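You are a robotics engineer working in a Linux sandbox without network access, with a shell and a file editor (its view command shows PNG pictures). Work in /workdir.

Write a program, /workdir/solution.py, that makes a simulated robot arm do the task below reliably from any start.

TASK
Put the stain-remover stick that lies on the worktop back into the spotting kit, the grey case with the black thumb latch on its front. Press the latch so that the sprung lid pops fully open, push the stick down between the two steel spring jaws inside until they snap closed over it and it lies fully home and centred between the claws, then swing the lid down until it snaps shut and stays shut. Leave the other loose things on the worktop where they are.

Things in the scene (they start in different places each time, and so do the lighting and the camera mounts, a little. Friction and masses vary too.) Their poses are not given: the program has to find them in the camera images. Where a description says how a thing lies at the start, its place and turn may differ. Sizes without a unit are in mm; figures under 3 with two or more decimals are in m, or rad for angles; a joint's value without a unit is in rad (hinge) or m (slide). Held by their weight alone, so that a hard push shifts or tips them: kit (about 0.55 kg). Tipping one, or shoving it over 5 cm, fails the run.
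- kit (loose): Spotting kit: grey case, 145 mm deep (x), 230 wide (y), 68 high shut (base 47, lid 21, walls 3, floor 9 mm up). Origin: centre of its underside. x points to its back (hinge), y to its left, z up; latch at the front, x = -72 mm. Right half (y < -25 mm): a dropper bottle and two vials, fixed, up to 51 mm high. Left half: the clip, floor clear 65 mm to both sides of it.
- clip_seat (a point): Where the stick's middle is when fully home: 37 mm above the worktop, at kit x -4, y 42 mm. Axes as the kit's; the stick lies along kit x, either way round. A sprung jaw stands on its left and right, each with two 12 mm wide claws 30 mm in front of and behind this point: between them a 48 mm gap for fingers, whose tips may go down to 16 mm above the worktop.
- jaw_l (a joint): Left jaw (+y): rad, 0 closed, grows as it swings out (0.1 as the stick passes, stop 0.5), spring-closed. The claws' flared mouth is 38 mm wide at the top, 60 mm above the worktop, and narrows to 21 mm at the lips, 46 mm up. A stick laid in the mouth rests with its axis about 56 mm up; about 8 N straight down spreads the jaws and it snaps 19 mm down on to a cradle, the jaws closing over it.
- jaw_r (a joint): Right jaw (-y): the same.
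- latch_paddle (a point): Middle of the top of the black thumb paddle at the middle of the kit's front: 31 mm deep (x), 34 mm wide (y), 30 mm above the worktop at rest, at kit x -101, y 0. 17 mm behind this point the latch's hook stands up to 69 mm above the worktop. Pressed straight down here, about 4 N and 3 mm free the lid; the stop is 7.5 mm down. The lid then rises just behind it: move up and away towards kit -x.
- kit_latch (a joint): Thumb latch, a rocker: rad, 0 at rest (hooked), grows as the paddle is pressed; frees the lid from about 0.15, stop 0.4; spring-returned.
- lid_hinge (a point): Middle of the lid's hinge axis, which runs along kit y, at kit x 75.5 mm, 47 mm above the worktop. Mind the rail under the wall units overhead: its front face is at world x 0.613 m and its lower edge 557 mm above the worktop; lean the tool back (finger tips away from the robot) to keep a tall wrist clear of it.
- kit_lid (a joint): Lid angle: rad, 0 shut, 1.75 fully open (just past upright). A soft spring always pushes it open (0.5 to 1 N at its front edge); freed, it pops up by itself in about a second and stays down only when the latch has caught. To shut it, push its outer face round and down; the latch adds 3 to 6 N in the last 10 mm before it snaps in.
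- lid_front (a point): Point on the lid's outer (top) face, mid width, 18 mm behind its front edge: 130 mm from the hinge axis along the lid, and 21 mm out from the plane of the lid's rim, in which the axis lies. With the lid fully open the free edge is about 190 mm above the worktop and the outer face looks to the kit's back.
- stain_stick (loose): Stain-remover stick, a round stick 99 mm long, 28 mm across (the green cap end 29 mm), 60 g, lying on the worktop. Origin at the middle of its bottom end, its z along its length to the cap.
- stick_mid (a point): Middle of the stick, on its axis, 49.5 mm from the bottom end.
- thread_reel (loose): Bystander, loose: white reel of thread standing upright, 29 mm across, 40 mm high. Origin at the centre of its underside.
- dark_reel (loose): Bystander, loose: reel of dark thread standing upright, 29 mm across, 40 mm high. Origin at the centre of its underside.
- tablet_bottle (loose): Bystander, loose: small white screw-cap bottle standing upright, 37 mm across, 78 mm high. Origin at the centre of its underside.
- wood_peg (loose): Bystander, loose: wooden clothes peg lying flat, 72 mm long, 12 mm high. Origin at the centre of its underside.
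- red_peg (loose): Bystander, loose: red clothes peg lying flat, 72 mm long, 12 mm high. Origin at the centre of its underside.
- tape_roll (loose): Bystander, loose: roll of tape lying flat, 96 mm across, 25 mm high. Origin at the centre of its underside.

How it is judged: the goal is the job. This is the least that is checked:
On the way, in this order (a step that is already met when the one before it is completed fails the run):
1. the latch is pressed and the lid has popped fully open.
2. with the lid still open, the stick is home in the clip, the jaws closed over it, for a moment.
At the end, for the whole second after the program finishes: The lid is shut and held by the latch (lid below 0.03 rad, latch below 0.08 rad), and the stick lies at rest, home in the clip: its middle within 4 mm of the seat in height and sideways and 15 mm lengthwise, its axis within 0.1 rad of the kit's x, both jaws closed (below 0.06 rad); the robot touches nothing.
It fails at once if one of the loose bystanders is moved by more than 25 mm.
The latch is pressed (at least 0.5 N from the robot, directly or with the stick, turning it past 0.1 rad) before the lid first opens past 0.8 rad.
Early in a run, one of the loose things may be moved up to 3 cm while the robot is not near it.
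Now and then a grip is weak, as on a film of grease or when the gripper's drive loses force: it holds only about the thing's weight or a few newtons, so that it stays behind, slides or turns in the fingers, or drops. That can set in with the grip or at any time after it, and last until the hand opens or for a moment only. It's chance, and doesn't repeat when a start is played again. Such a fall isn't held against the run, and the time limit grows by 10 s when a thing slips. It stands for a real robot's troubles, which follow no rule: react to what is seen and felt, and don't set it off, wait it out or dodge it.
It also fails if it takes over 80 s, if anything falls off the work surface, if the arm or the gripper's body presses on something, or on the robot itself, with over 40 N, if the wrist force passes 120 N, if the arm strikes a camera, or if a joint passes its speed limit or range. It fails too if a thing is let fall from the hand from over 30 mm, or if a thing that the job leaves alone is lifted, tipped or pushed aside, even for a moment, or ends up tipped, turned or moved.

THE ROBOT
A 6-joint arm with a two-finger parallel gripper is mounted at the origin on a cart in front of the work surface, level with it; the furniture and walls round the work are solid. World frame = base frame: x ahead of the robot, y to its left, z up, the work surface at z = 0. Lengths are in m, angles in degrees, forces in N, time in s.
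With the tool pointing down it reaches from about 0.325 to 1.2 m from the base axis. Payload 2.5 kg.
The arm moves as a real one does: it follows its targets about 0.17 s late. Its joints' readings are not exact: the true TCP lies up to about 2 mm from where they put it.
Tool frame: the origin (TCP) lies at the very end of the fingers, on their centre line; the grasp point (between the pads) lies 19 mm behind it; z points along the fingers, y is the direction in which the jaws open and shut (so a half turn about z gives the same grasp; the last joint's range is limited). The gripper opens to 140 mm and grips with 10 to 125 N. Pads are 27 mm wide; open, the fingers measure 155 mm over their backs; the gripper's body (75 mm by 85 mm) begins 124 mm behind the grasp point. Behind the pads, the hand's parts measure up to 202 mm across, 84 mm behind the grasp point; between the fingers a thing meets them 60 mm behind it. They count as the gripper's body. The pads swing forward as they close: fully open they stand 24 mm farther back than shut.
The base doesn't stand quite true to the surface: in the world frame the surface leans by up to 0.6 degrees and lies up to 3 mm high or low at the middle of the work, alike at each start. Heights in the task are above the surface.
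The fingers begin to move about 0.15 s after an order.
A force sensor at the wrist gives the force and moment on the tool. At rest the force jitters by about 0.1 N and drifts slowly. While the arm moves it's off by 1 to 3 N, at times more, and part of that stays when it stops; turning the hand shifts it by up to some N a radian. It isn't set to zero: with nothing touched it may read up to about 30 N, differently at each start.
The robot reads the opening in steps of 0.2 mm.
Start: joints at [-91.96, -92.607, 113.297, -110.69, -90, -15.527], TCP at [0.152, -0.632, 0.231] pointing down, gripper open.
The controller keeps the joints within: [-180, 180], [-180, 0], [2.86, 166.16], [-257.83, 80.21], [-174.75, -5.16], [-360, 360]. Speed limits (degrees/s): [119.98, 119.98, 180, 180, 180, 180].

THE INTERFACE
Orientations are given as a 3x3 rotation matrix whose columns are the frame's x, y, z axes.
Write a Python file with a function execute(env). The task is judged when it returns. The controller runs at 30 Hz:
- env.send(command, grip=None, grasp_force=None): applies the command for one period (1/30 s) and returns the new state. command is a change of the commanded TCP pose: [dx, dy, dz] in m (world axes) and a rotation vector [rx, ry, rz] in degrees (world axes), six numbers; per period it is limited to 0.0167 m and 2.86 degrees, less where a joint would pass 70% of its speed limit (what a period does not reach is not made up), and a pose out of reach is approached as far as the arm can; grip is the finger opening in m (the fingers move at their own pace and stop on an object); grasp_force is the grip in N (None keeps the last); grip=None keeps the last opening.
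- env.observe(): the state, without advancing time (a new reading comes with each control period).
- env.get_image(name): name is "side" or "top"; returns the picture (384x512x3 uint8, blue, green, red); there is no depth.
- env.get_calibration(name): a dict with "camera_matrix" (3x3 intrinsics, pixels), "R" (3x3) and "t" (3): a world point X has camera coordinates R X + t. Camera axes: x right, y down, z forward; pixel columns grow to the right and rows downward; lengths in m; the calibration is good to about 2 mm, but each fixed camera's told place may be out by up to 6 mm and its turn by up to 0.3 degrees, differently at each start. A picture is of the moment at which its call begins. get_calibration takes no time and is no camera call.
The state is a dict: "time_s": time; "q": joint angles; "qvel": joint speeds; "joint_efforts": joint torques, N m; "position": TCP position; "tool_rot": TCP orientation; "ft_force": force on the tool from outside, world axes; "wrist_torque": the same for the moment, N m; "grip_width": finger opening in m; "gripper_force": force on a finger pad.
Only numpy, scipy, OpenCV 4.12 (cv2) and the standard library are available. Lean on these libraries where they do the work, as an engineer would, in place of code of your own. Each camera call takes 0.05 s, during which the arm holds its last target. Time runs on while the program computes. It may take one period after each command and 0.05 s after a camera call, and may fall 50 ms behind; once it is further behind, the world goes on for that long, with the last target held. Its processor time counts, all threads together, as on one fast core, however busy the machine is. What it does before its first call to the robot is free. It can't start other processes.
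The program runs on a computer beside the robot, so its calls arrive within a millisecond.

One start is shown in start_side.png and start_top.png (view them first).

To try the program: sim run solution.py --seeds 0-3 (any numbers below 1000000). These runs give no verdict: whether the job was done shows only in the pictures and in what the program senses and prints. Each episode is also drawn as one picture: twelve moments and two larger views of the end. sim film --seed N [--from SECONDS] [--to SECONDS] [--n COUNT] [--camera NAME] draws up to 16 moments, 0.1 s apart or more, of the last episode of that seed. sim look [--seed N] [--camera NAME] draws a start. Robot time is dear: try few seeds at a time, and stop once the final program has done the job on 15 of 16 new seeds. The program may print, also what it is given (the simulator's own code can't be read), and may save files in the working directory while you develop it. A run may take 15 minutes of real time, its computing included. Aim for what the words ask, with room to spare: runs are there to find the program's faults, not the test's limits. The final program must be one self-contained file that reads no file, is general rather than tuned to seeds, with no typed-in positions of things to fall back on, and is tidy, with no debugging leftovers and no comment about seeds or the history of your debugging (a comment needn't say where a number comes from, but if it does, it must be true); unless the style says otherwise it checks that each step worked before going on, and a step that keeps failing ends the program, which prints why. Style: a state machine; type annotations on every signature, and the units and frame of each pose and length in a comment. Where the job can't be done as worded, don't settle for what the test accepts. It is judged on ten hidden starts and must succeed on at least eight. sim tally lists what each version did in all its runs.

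View /workdir/start_side.png

View /workdir/start_top.png

```bash
cd /workdir; ls -la; sim --help; sim run --help; sim look --help; sim film --help; nproc; python3 -V; python3 -c "import matplotlib"
```

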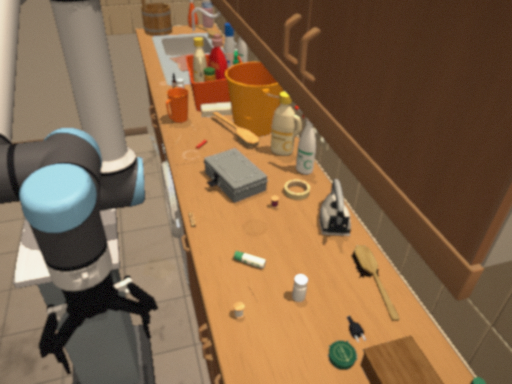

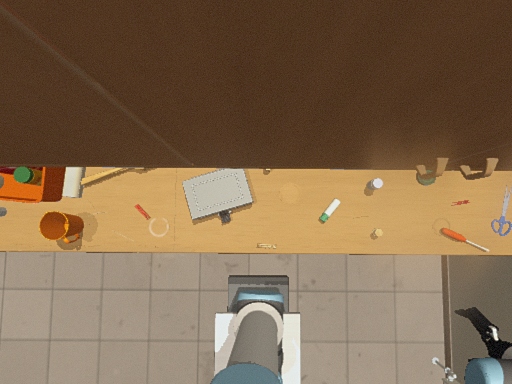

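```text
total 612
drwxr-xr-x  3 agent agent   4096 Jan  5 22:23 .
drwxr-xr-x 23 root  root    4096 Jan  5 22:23 ..
drwxr-xr-x  2 agent agent   4096 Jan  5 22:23 pics
-rw-r--r--  1 agent agent 288508 Jan  1  1970 start_side.png
-rw-r--r--  1 agent agent 323424 Jan  1  1970 start_top.png
usage: sim [-h] {run,look,film,tally} ...

positional arguments:
  {run,look,film,tally}

options:
  -h, --help            show this help message and exit
usage: sim run [-h] [--seeds SEEDS] [--film] program

positional arguments:
  program

options:
  -h, --help     show this help message and exit
  --seeds SEEDS
  --film
usage: sim look [-h] [--seed SEED] [--camera CAMERA]

options:
  -h, --help       show this help message and exit
  --seed SEED
  --camera CAMERA
usage: sim film [-h] [--seed SEED] [--from START] [--to STOP] [--n N]
                [--camera CAMERA]

options:
  -h, --help       show this help message and exit
  --seed SEED
  --from START
  --to STOP
  --n N
  --camera CAMERA
4
Python 3.13.15
Traceback (most recent call last):
  File "<string>", line 1, in <module>
    import matplotlib
ModuleNotFoundError: No module named 'matplotlib'
```

```bash
cd /workdir; for s in 0 1 2; do sim look --seed $s; done; sim look --seed 0 --camera top; sim look --seed 0 --camera foo; ls pics; sim tally
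mkdir -p data
cat > grab.py <<'E'
import numpy as np, cv2, pickle, time, os
def execute(env):
    d={'st':env.observe()}
    for n in ('top','side'):
        d[n]=[env.get_image(n) for _ in range(3)]; d[n+'c']=env.get_calibration(n)
        print(d[n+'c'], -np.array(d[n+'c']['R']).T@d[n+'c']['t'])
    print(d['st'])
    pickle.dump(d,open('data/g%d.pkl'%time.time_ns(),'wb'))
E
sim run grab.py --seeds 0; ls data pics
```

```text
picture: /workdir/pics/look_1.png
picture: /workdir/pics/look_2.png
picture: /workdir/pics/look_3.png
picture: /workdir/pics/look_4.png
look_1.png
look_2.png
look_3.png
look_4.png
no runs yet
seed 0: ran (1.6 s)
  peaks (forces smoothed over 0.04 s; joint_speed as a share of its limit): {'wrist_N': 0.04, 'joint_speed': 0.0}
  printed:
    {'camera_matrix': array([[361.36350843,   0.        , 260.56700578],
           [  0.        , 361.36350843, 188.55964331],
           [  0.        ,   0.        ,   1.        ]]), 'R': array([[ 0.00265111, -0.99998638,  0.00449489],
           [-0.99550691, -0.00306463, -0.09463928],
           [ 0.09465176, -0.0042238 , -0.99550148]]), 't': array([0.00629127, 0.6221855 , 1.32790704])} [0.49368455 0.01380677 1.38078833]
    {'camera_matrix': array([[423.31931035,   0.        , 253.98017716],
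           [  0.        , 423.31931035, 189.73872973],
           [  0.        ,   0.        ,   1.        ]]), 'R': array([[ 0.95123675, -0.30825788, -0.01121302],
           [-0.19729493, -0.58007416, -0.79030923],
           [ 0.23711467,  0.75398345, -0.61260557]]), 't': array([-0.57430172,  0.16522288,  1.38844749])} [ 0.24967327 -1.12805794  0.97470818]
    {'time_s': 0.0, 'q': array([ -91.96091706,  -92.60782022,  113.29894162, -110.68926239,
            -90.00026662,  -15.53025386]), 'qvel': array([ 0.0508546 , -0.02587079, -0.04574787, -0.08017281, -0.00926429,
           -0.00188368]), 'joint_efforts': array([-2.05157232e-01, -4.03085009e+01, -4.46604410e+01, -4.27602412e+00,
           -3.17036791e-02,  8.55577890e-03]), 'position': array([ 0.15246696, -0.63185412,  0.2311939 ]), 'tool_rot': array([[ 2.34621911e-01, -9.72086703e-01, -3.54051918e-06],
           [-9.72086703e-01, -2.34621911e-01,  3.25862033e-05],
           [-3.25072983e-05, -4.20374567e-06, -9.99999999e-01]]), 'ft_force': array([  3.8981582 ,   7.57618475, -12.69546265]), 'wrist_torque': array([ 0.26418165, -0.01315692,  0.07409363]), 'gripper_force': 0.0, 'grip_width': 0.13991900000000002}
1 run
data:
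g1799187878289541042.pkl

pics:
look_1.png
look_2.png
look_3.png
look_4.png
refused: cameras: side, top
```

View /workdir/pics/look_1.png

View /workdir/pics/look_2.png

View /workdir/pics/look_4.png

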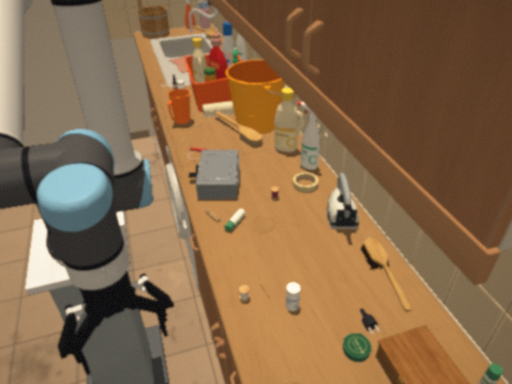

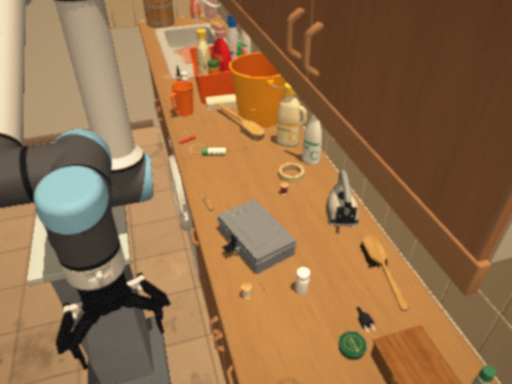

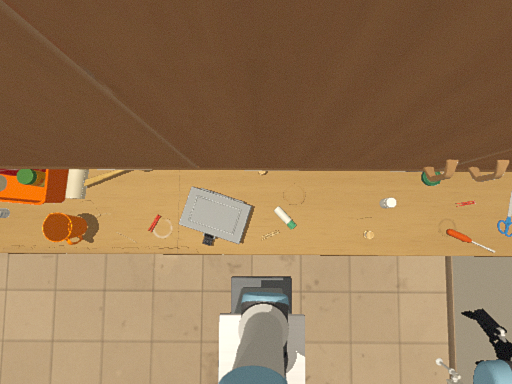

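```bash
cd /workdir; rm data/*; cat > grab.py <<'E'
import numpy as np, pickle, time
def execute(env):
    d={'st':env.observe()}
    for n in ('top','side'):
        d[n]=[env.get_image(n) for _ in range(2)]; d[n+'c']=env.get_calibration(n)
    f='data/g%d.pkl'%int(abs(d['topc']['t'][1])*1e8); print(f)
    pickle.dump(d,open(f,'wb'))
E
sim run grab.py --seeds 0-11 > o.txt; python3 - <<'E'
import re,os
t=open('o.txt').read()
for s,f in re.findall(r'seed (\d+):.*?(data/g\d+.pkl)',t,re.S): os.rename(f,f'data/s{s}.pkl')
import pickle,cv2,numpy as np
D=[pickle.load(open(f'data/s{i}.pkl','rb')) for i in range(12)]
T=[cv2.resize(d['top'][0][150:270,110:430],None,fx=2,fy=2,interpolation=cv2.INTER_CUBIC) for d in D]
cv2.imwrite('m.png',np.vstack([np.hstack(T[i:i+3]) for i in range(0,12,3)]))
T=[cv2.resize(d['side'][0][110:330,150:370],None,fx=2,fy=2,interpolation=cv2.INTER_CUBIC) for d in D]
cv2.imwrite('m2.png',np.vstack([np.hstack(T[i:i+4]) for i in range(0,12,4)]))
for d in D:
  print([(np.round(-d[n+'c']['R'].T@d[n+'c']['t'],3),d[n+'c']['camera_matrix'][0].round(1),np.std(d[n][0].astype(float)-d[n][1]).round(2)) for n in('top','side')])
E
```

View /workdir/m.png

View /workdir/m2.png

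```text
[(array([0.494, 0.014, 1.381]), array([361.4,   0. , 260.6]), np.float64(3.73)), (array([ 0.25 , -1.128,  0.975]), array([423.3,   0. , 254. ]), np.float64(2.11))]
[(array([0.493, 0.003, 1.376]), array([361.4,   0. , 260.6]), np.float64(4.03)), (array([ 0.267, -1.123,  0.998]), array([423.3,   0. , 254. ]), np.float64(2.1))]
[(array([ 0.48 , -0.004,  1.405]), array([361.4,   0. , 260.6]), np.float64(4.02)), (array([ 0.272, -1.128,  0.993]), array([423.3,   0. , 254. ]), np.float64(2.05))]
[(array([ 0.495, -0.005,  1.4  ]), array([361.4,   0. , 260.6]), np.float64(3.85)), (array([ 0.249, -1.131,  0.99 ]), array([423.3,   0. , 254. ]), np.float64(2.18))]
[(array([4.960e-01, 1.000e-03, 1.373e+00]), array([361.4,   0. , 260.6]), np.float64(3.94)), (array([ 0.256, -1.122,  0.999]), array([423.3,   0. , 254. ]), np.float64(2.19))]
[(array([0.47 , 0.002, 1.403]), array([361.4,   0. , 260.6]), np.float64(4.23)), (array([ 0.278, -1.133,  0.984]), array([423.3,   0. , 254. ]), np.float64(2.25))]
[(array([ 0.478, -0.017,  1.404]), array([361.4,   0. , 260.6]), np.float64(4.31)), (array([ 0.252, -1.133,  0.999]), array([423.3,   0. , 254. ]), np.float64(2.2))]
[(array([0.495, 0.012, 1.373]), array([361.4,   0. , 260.6]), np.float64(4.45)), (array([ 0.252, -1.147,  0.969]), array([423.3,   0. , 254. ]), np.float64(2.06))]
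[(array([0.469, 0.008, 1.395]), array([361.4,   0. , 260.6]), np.float64(4.04)), (array([ 0.278, -1.12 ,  0.992]), array([423.3,   0. , 254. ]), np.float64(2.07))]
[(array([ 0.468, -0.003,  1.4  ]), array([361.4,   0. , 260.6]), np.float64(4.09)), (array([ 0.268, -1.148,  0.982]), array([423.3,   0. , 254. ]), np.float64(1.97))]
[(array([ 0.482, -0.002,  1.407]), array([361.4,   0. , 260.6]), np.float64(3.65)), (array([ 0.264, -1.108,  0.975]), array([423.3,   0. , 254. ]), np.float64(1.99))]
[(array([0.471, 0.   , 1.374]), array([361.4,   0. , 260.6]), np.float64(3.93)), (array([ 0.255, -1.131,  0.98 ]), array([423.3,   0. , 254. ]), np.float64(2.03))]
```

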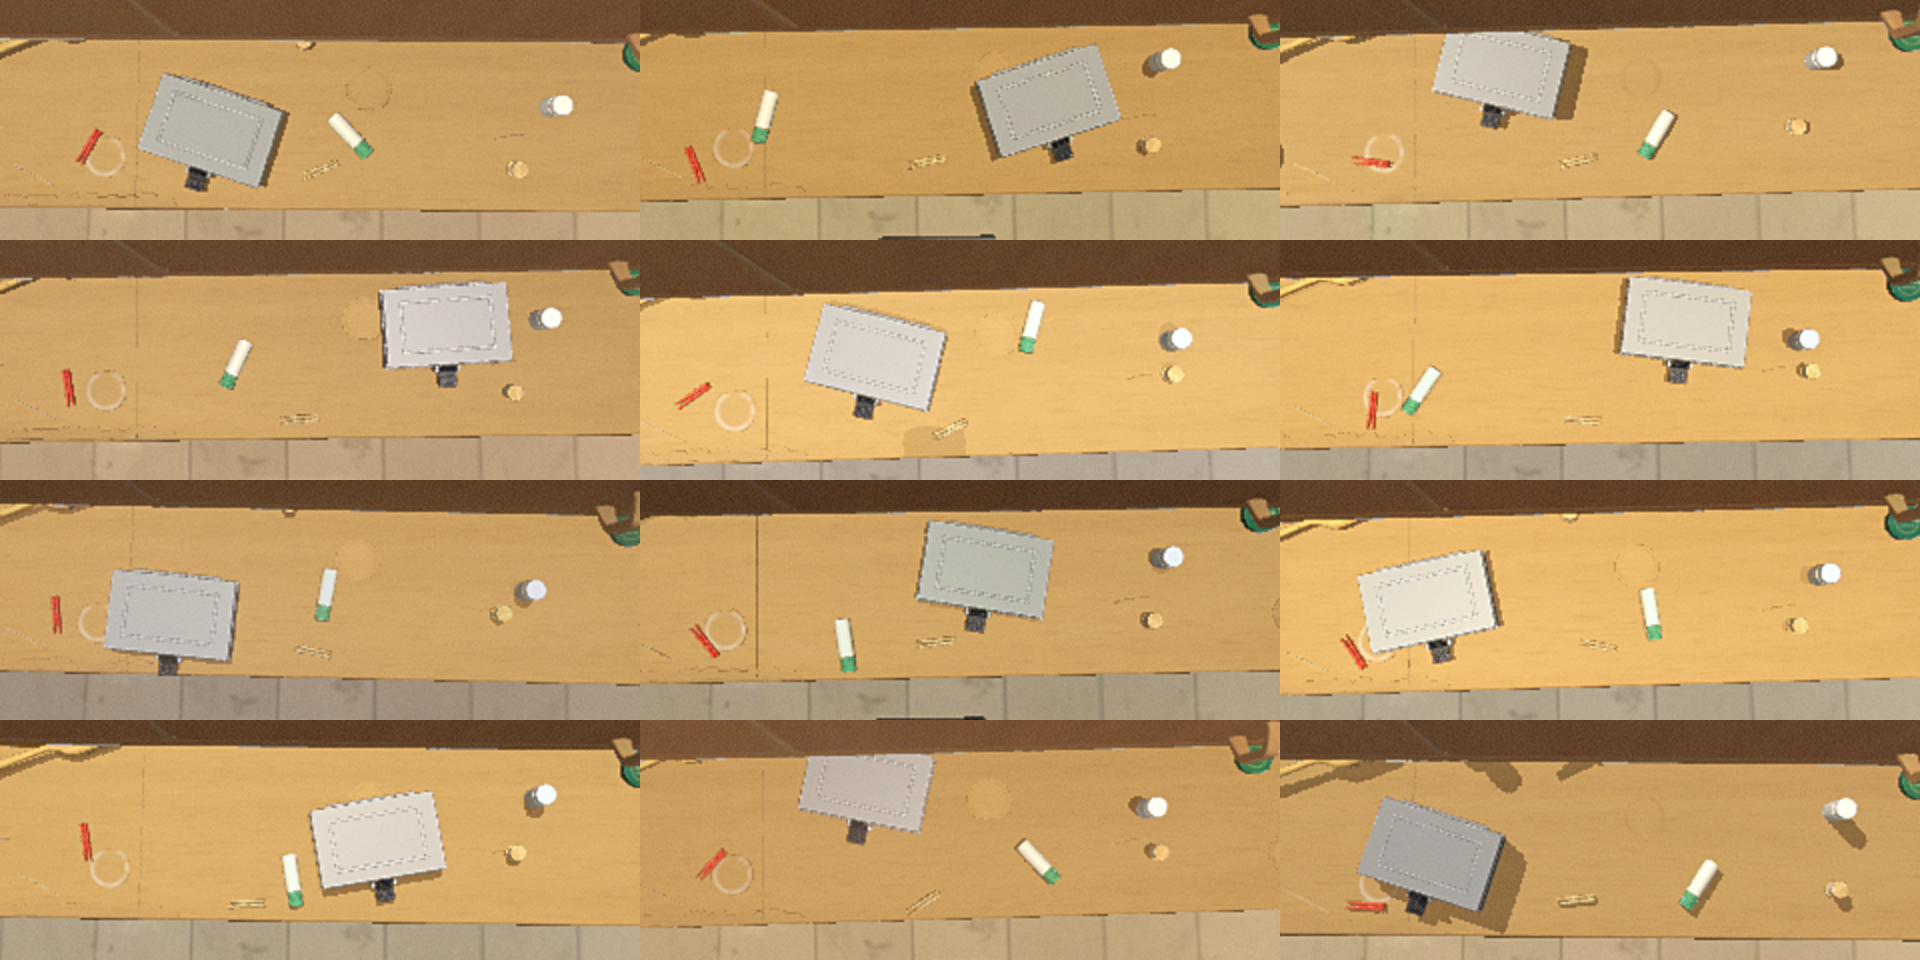

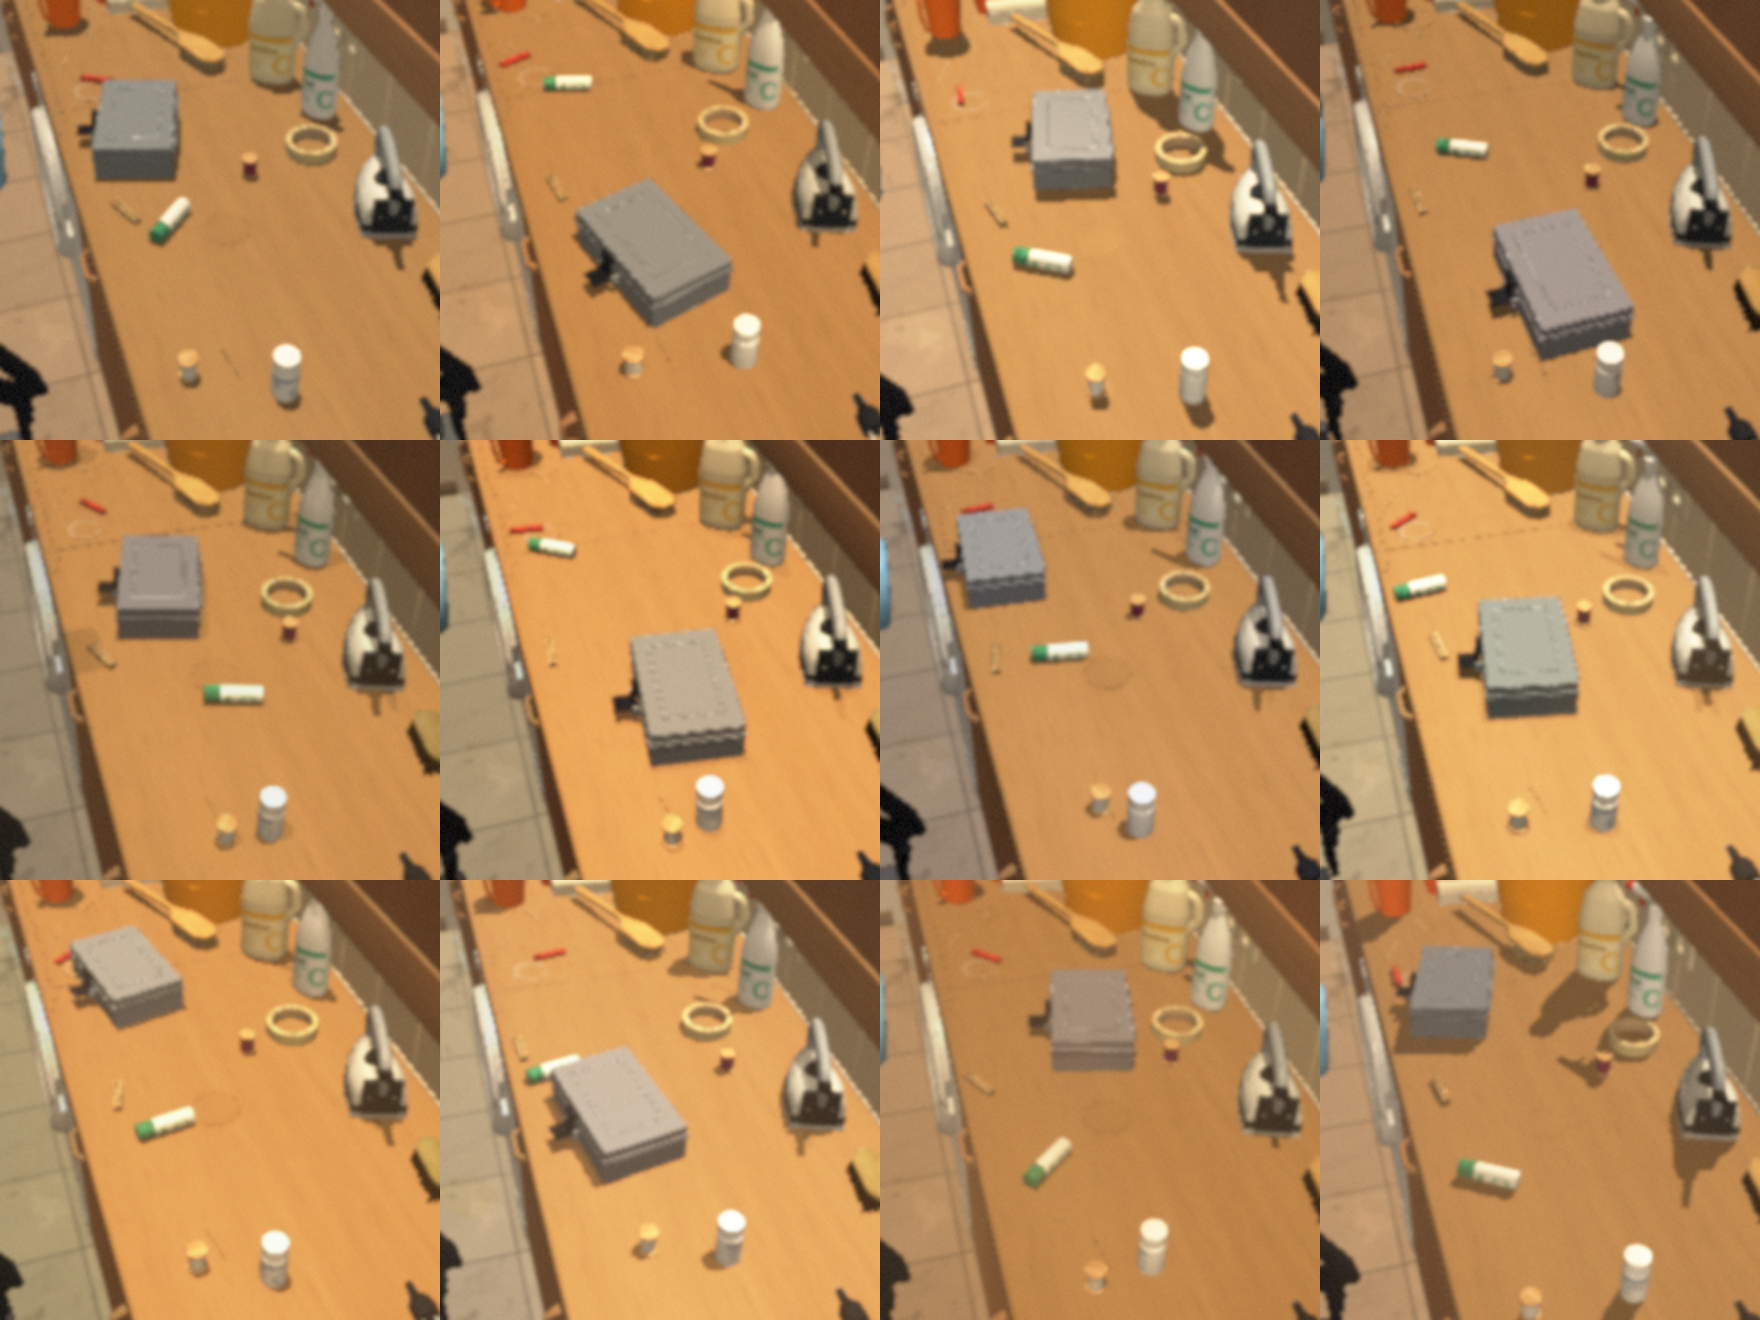

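```bash
cd /workdir; cat > kin.py <<'E'
import numpy as np
from scipy.spatial.transform import Rotation as Ro
from scipy.optimize import least_squares
d=[.1807,0,0,.17415,.11985,.11655];a=[0,-.6127,-.57155,0,0,0];al=np.radians([90,0,0,90,-90,0])
def fk(q):
    T=np.diag([-1.,-1,1,1]);o=[]
    for i,t in enumerate(np.radians(q)):
        c,s,ca,sa=np.cos(t),np.sin(t),np.cos(al[i]),np.sin(al[i])
        T=T@np.array([[c,-s*ca,s*sa,a[i]*c],[s,c*ca,-c*sa,a[i]*s],[0,sa,ca,d[i]],[0,0,0,1]]);o.append(T)
    return o
E
python3 - <<'E'
from kin import *
import pickle,cv2
np.set_printoptions(precision=3,suppress=True)
D=[pickle.load(open(f'data/s{i}.pkl','rb')) for i in range(12)]
s=D[0]['st']
for T in fk(s['q']):print(T[:3,3])
print(s['position'],T[:3,:3].T@s['tool_rot'], T[:3,:3].T@(s['position']-T[:3,3]))
def bp(c,uv,z):
    o=-c['R'].T@c['t'];r=c['R'].T@np.linalg.inv(c['camera_matrix'])@[*uv,1];return o+r*(z-o[2])/r[2]
for d_ in D:
    im=d_['top'][0].astype(float);c=d_['topc']
    m=((im[...,2]-im[...,0])/(im[...,2]+im[...,0]+1)<.15).astype('u1');m[:150]=0;m[250:]=0;m[:,:130]=0;m[:,420:]=0
    m=cv2.morphologyEx(m,cv2.MORPH_OPEN,np.ones((3,3)))
    n,l,st,ce=cv2.connectedComponentsWithStats(m)
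    print([(int(st[i,4]),bp(c,ce[i],.068 if st[i,4]>1000 else .014)[:2]) for i in range(1,n) if st[i,4]>100])
print(bp(D[0]['topc'],(256,254),0))
for uv in[(345,225),(310,168),(287,152),(305,183),(275,196)]:print(bp(D[0]['sidec'],uv,0))
cv2.imwrite('m.png',np.vstack([cv2.resize(D[0]['top'][0][180:255,170:310],None,fx=10,fy=10,interpolation=0),cv2.resize(D[0]['side'][0][145:235,150:290],None,fx=10,fy=10,interpolation=0)]))
E
```

View /workdir/m.png

```text
[0.    0.    0.181]
[0.001 0.028 0.793]
[-0.017 -0.507  0.591]
[ 0.157 -0.512  0.591]
[ 0.153 -0.632  0.591]
[ 0.153 -0.632  0.474]
[ 0.152 -0.632  0.231] [[ 0.  1.  0.]
 [-1.  0. -0.]
 [-0. -0.  1.]] [0.    0.    0.243]
[(2735, array([0.521, 0.174])), (142, array([ 0.572, -0.474])), (180, array([ 0.515, -0.083]))]
[(2686, array([ 0.539, -0.201])), (130, array([ 0.616, -0.434])), (179, array([0.523, 0.325]))]
[(2376, array([0.618, 0.142])), (137, array([ 0.632, -0.469])), (181, array([ 0.496, -0.144]))]
[(2674, array([ 0.579, -0.27 ])), (140, array([ 0.595, -0.474])), (179, array([0.517, 0.123]))]
[(182, array([ 0.606, -0.183])), (2721, array([0.554, 0.109])), (141, array([ 0.573, -0.456]))]
[(2545, array([ 0.593, -0.2  ])), (121, array([ 0.562, -0.437])), (168, array([0.48 , 0.302]))]
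[(2870, array([0.476, 0.232])), (173, array([ 0.532, -0.062])), (129, array([ 0.55 , -0.457]))]
[(2698, array([ 0.571, -0.105])), (142, array([ 0.594, -0.46 ])), (191, array([0.44 , 0.154])), (162, array([ 0.369, -0.547]))]
[(2709, array([0.536, 0.269])), (121, array([ 0.571, -0.484])), (178, array([ 0.506, -0.144]))]
[(136, array([ 0.623, -0.448])), (2635, array([ 0.531, -0.128])), (179, array([0.459, 0.029]))]
[(2103, array([0.622, 0.109])), (122, array([ 0.574, -0.433])), (169, array([ 0.477, -0.207]))]
[(2787, array([0.513, 0.268])), (154, array([ 0.607, -0.491])), (189, array([ 0.465, -0.222]))]
[0.377 0.025 0.   ]
[ 0.858 -0.213  0.   ]
[0.884 0.135 0.   ]
[ 0.84   0.275 -0.   ]
[0.825 0.049 0.   ]
[0.689 0.011 0.   ]
```

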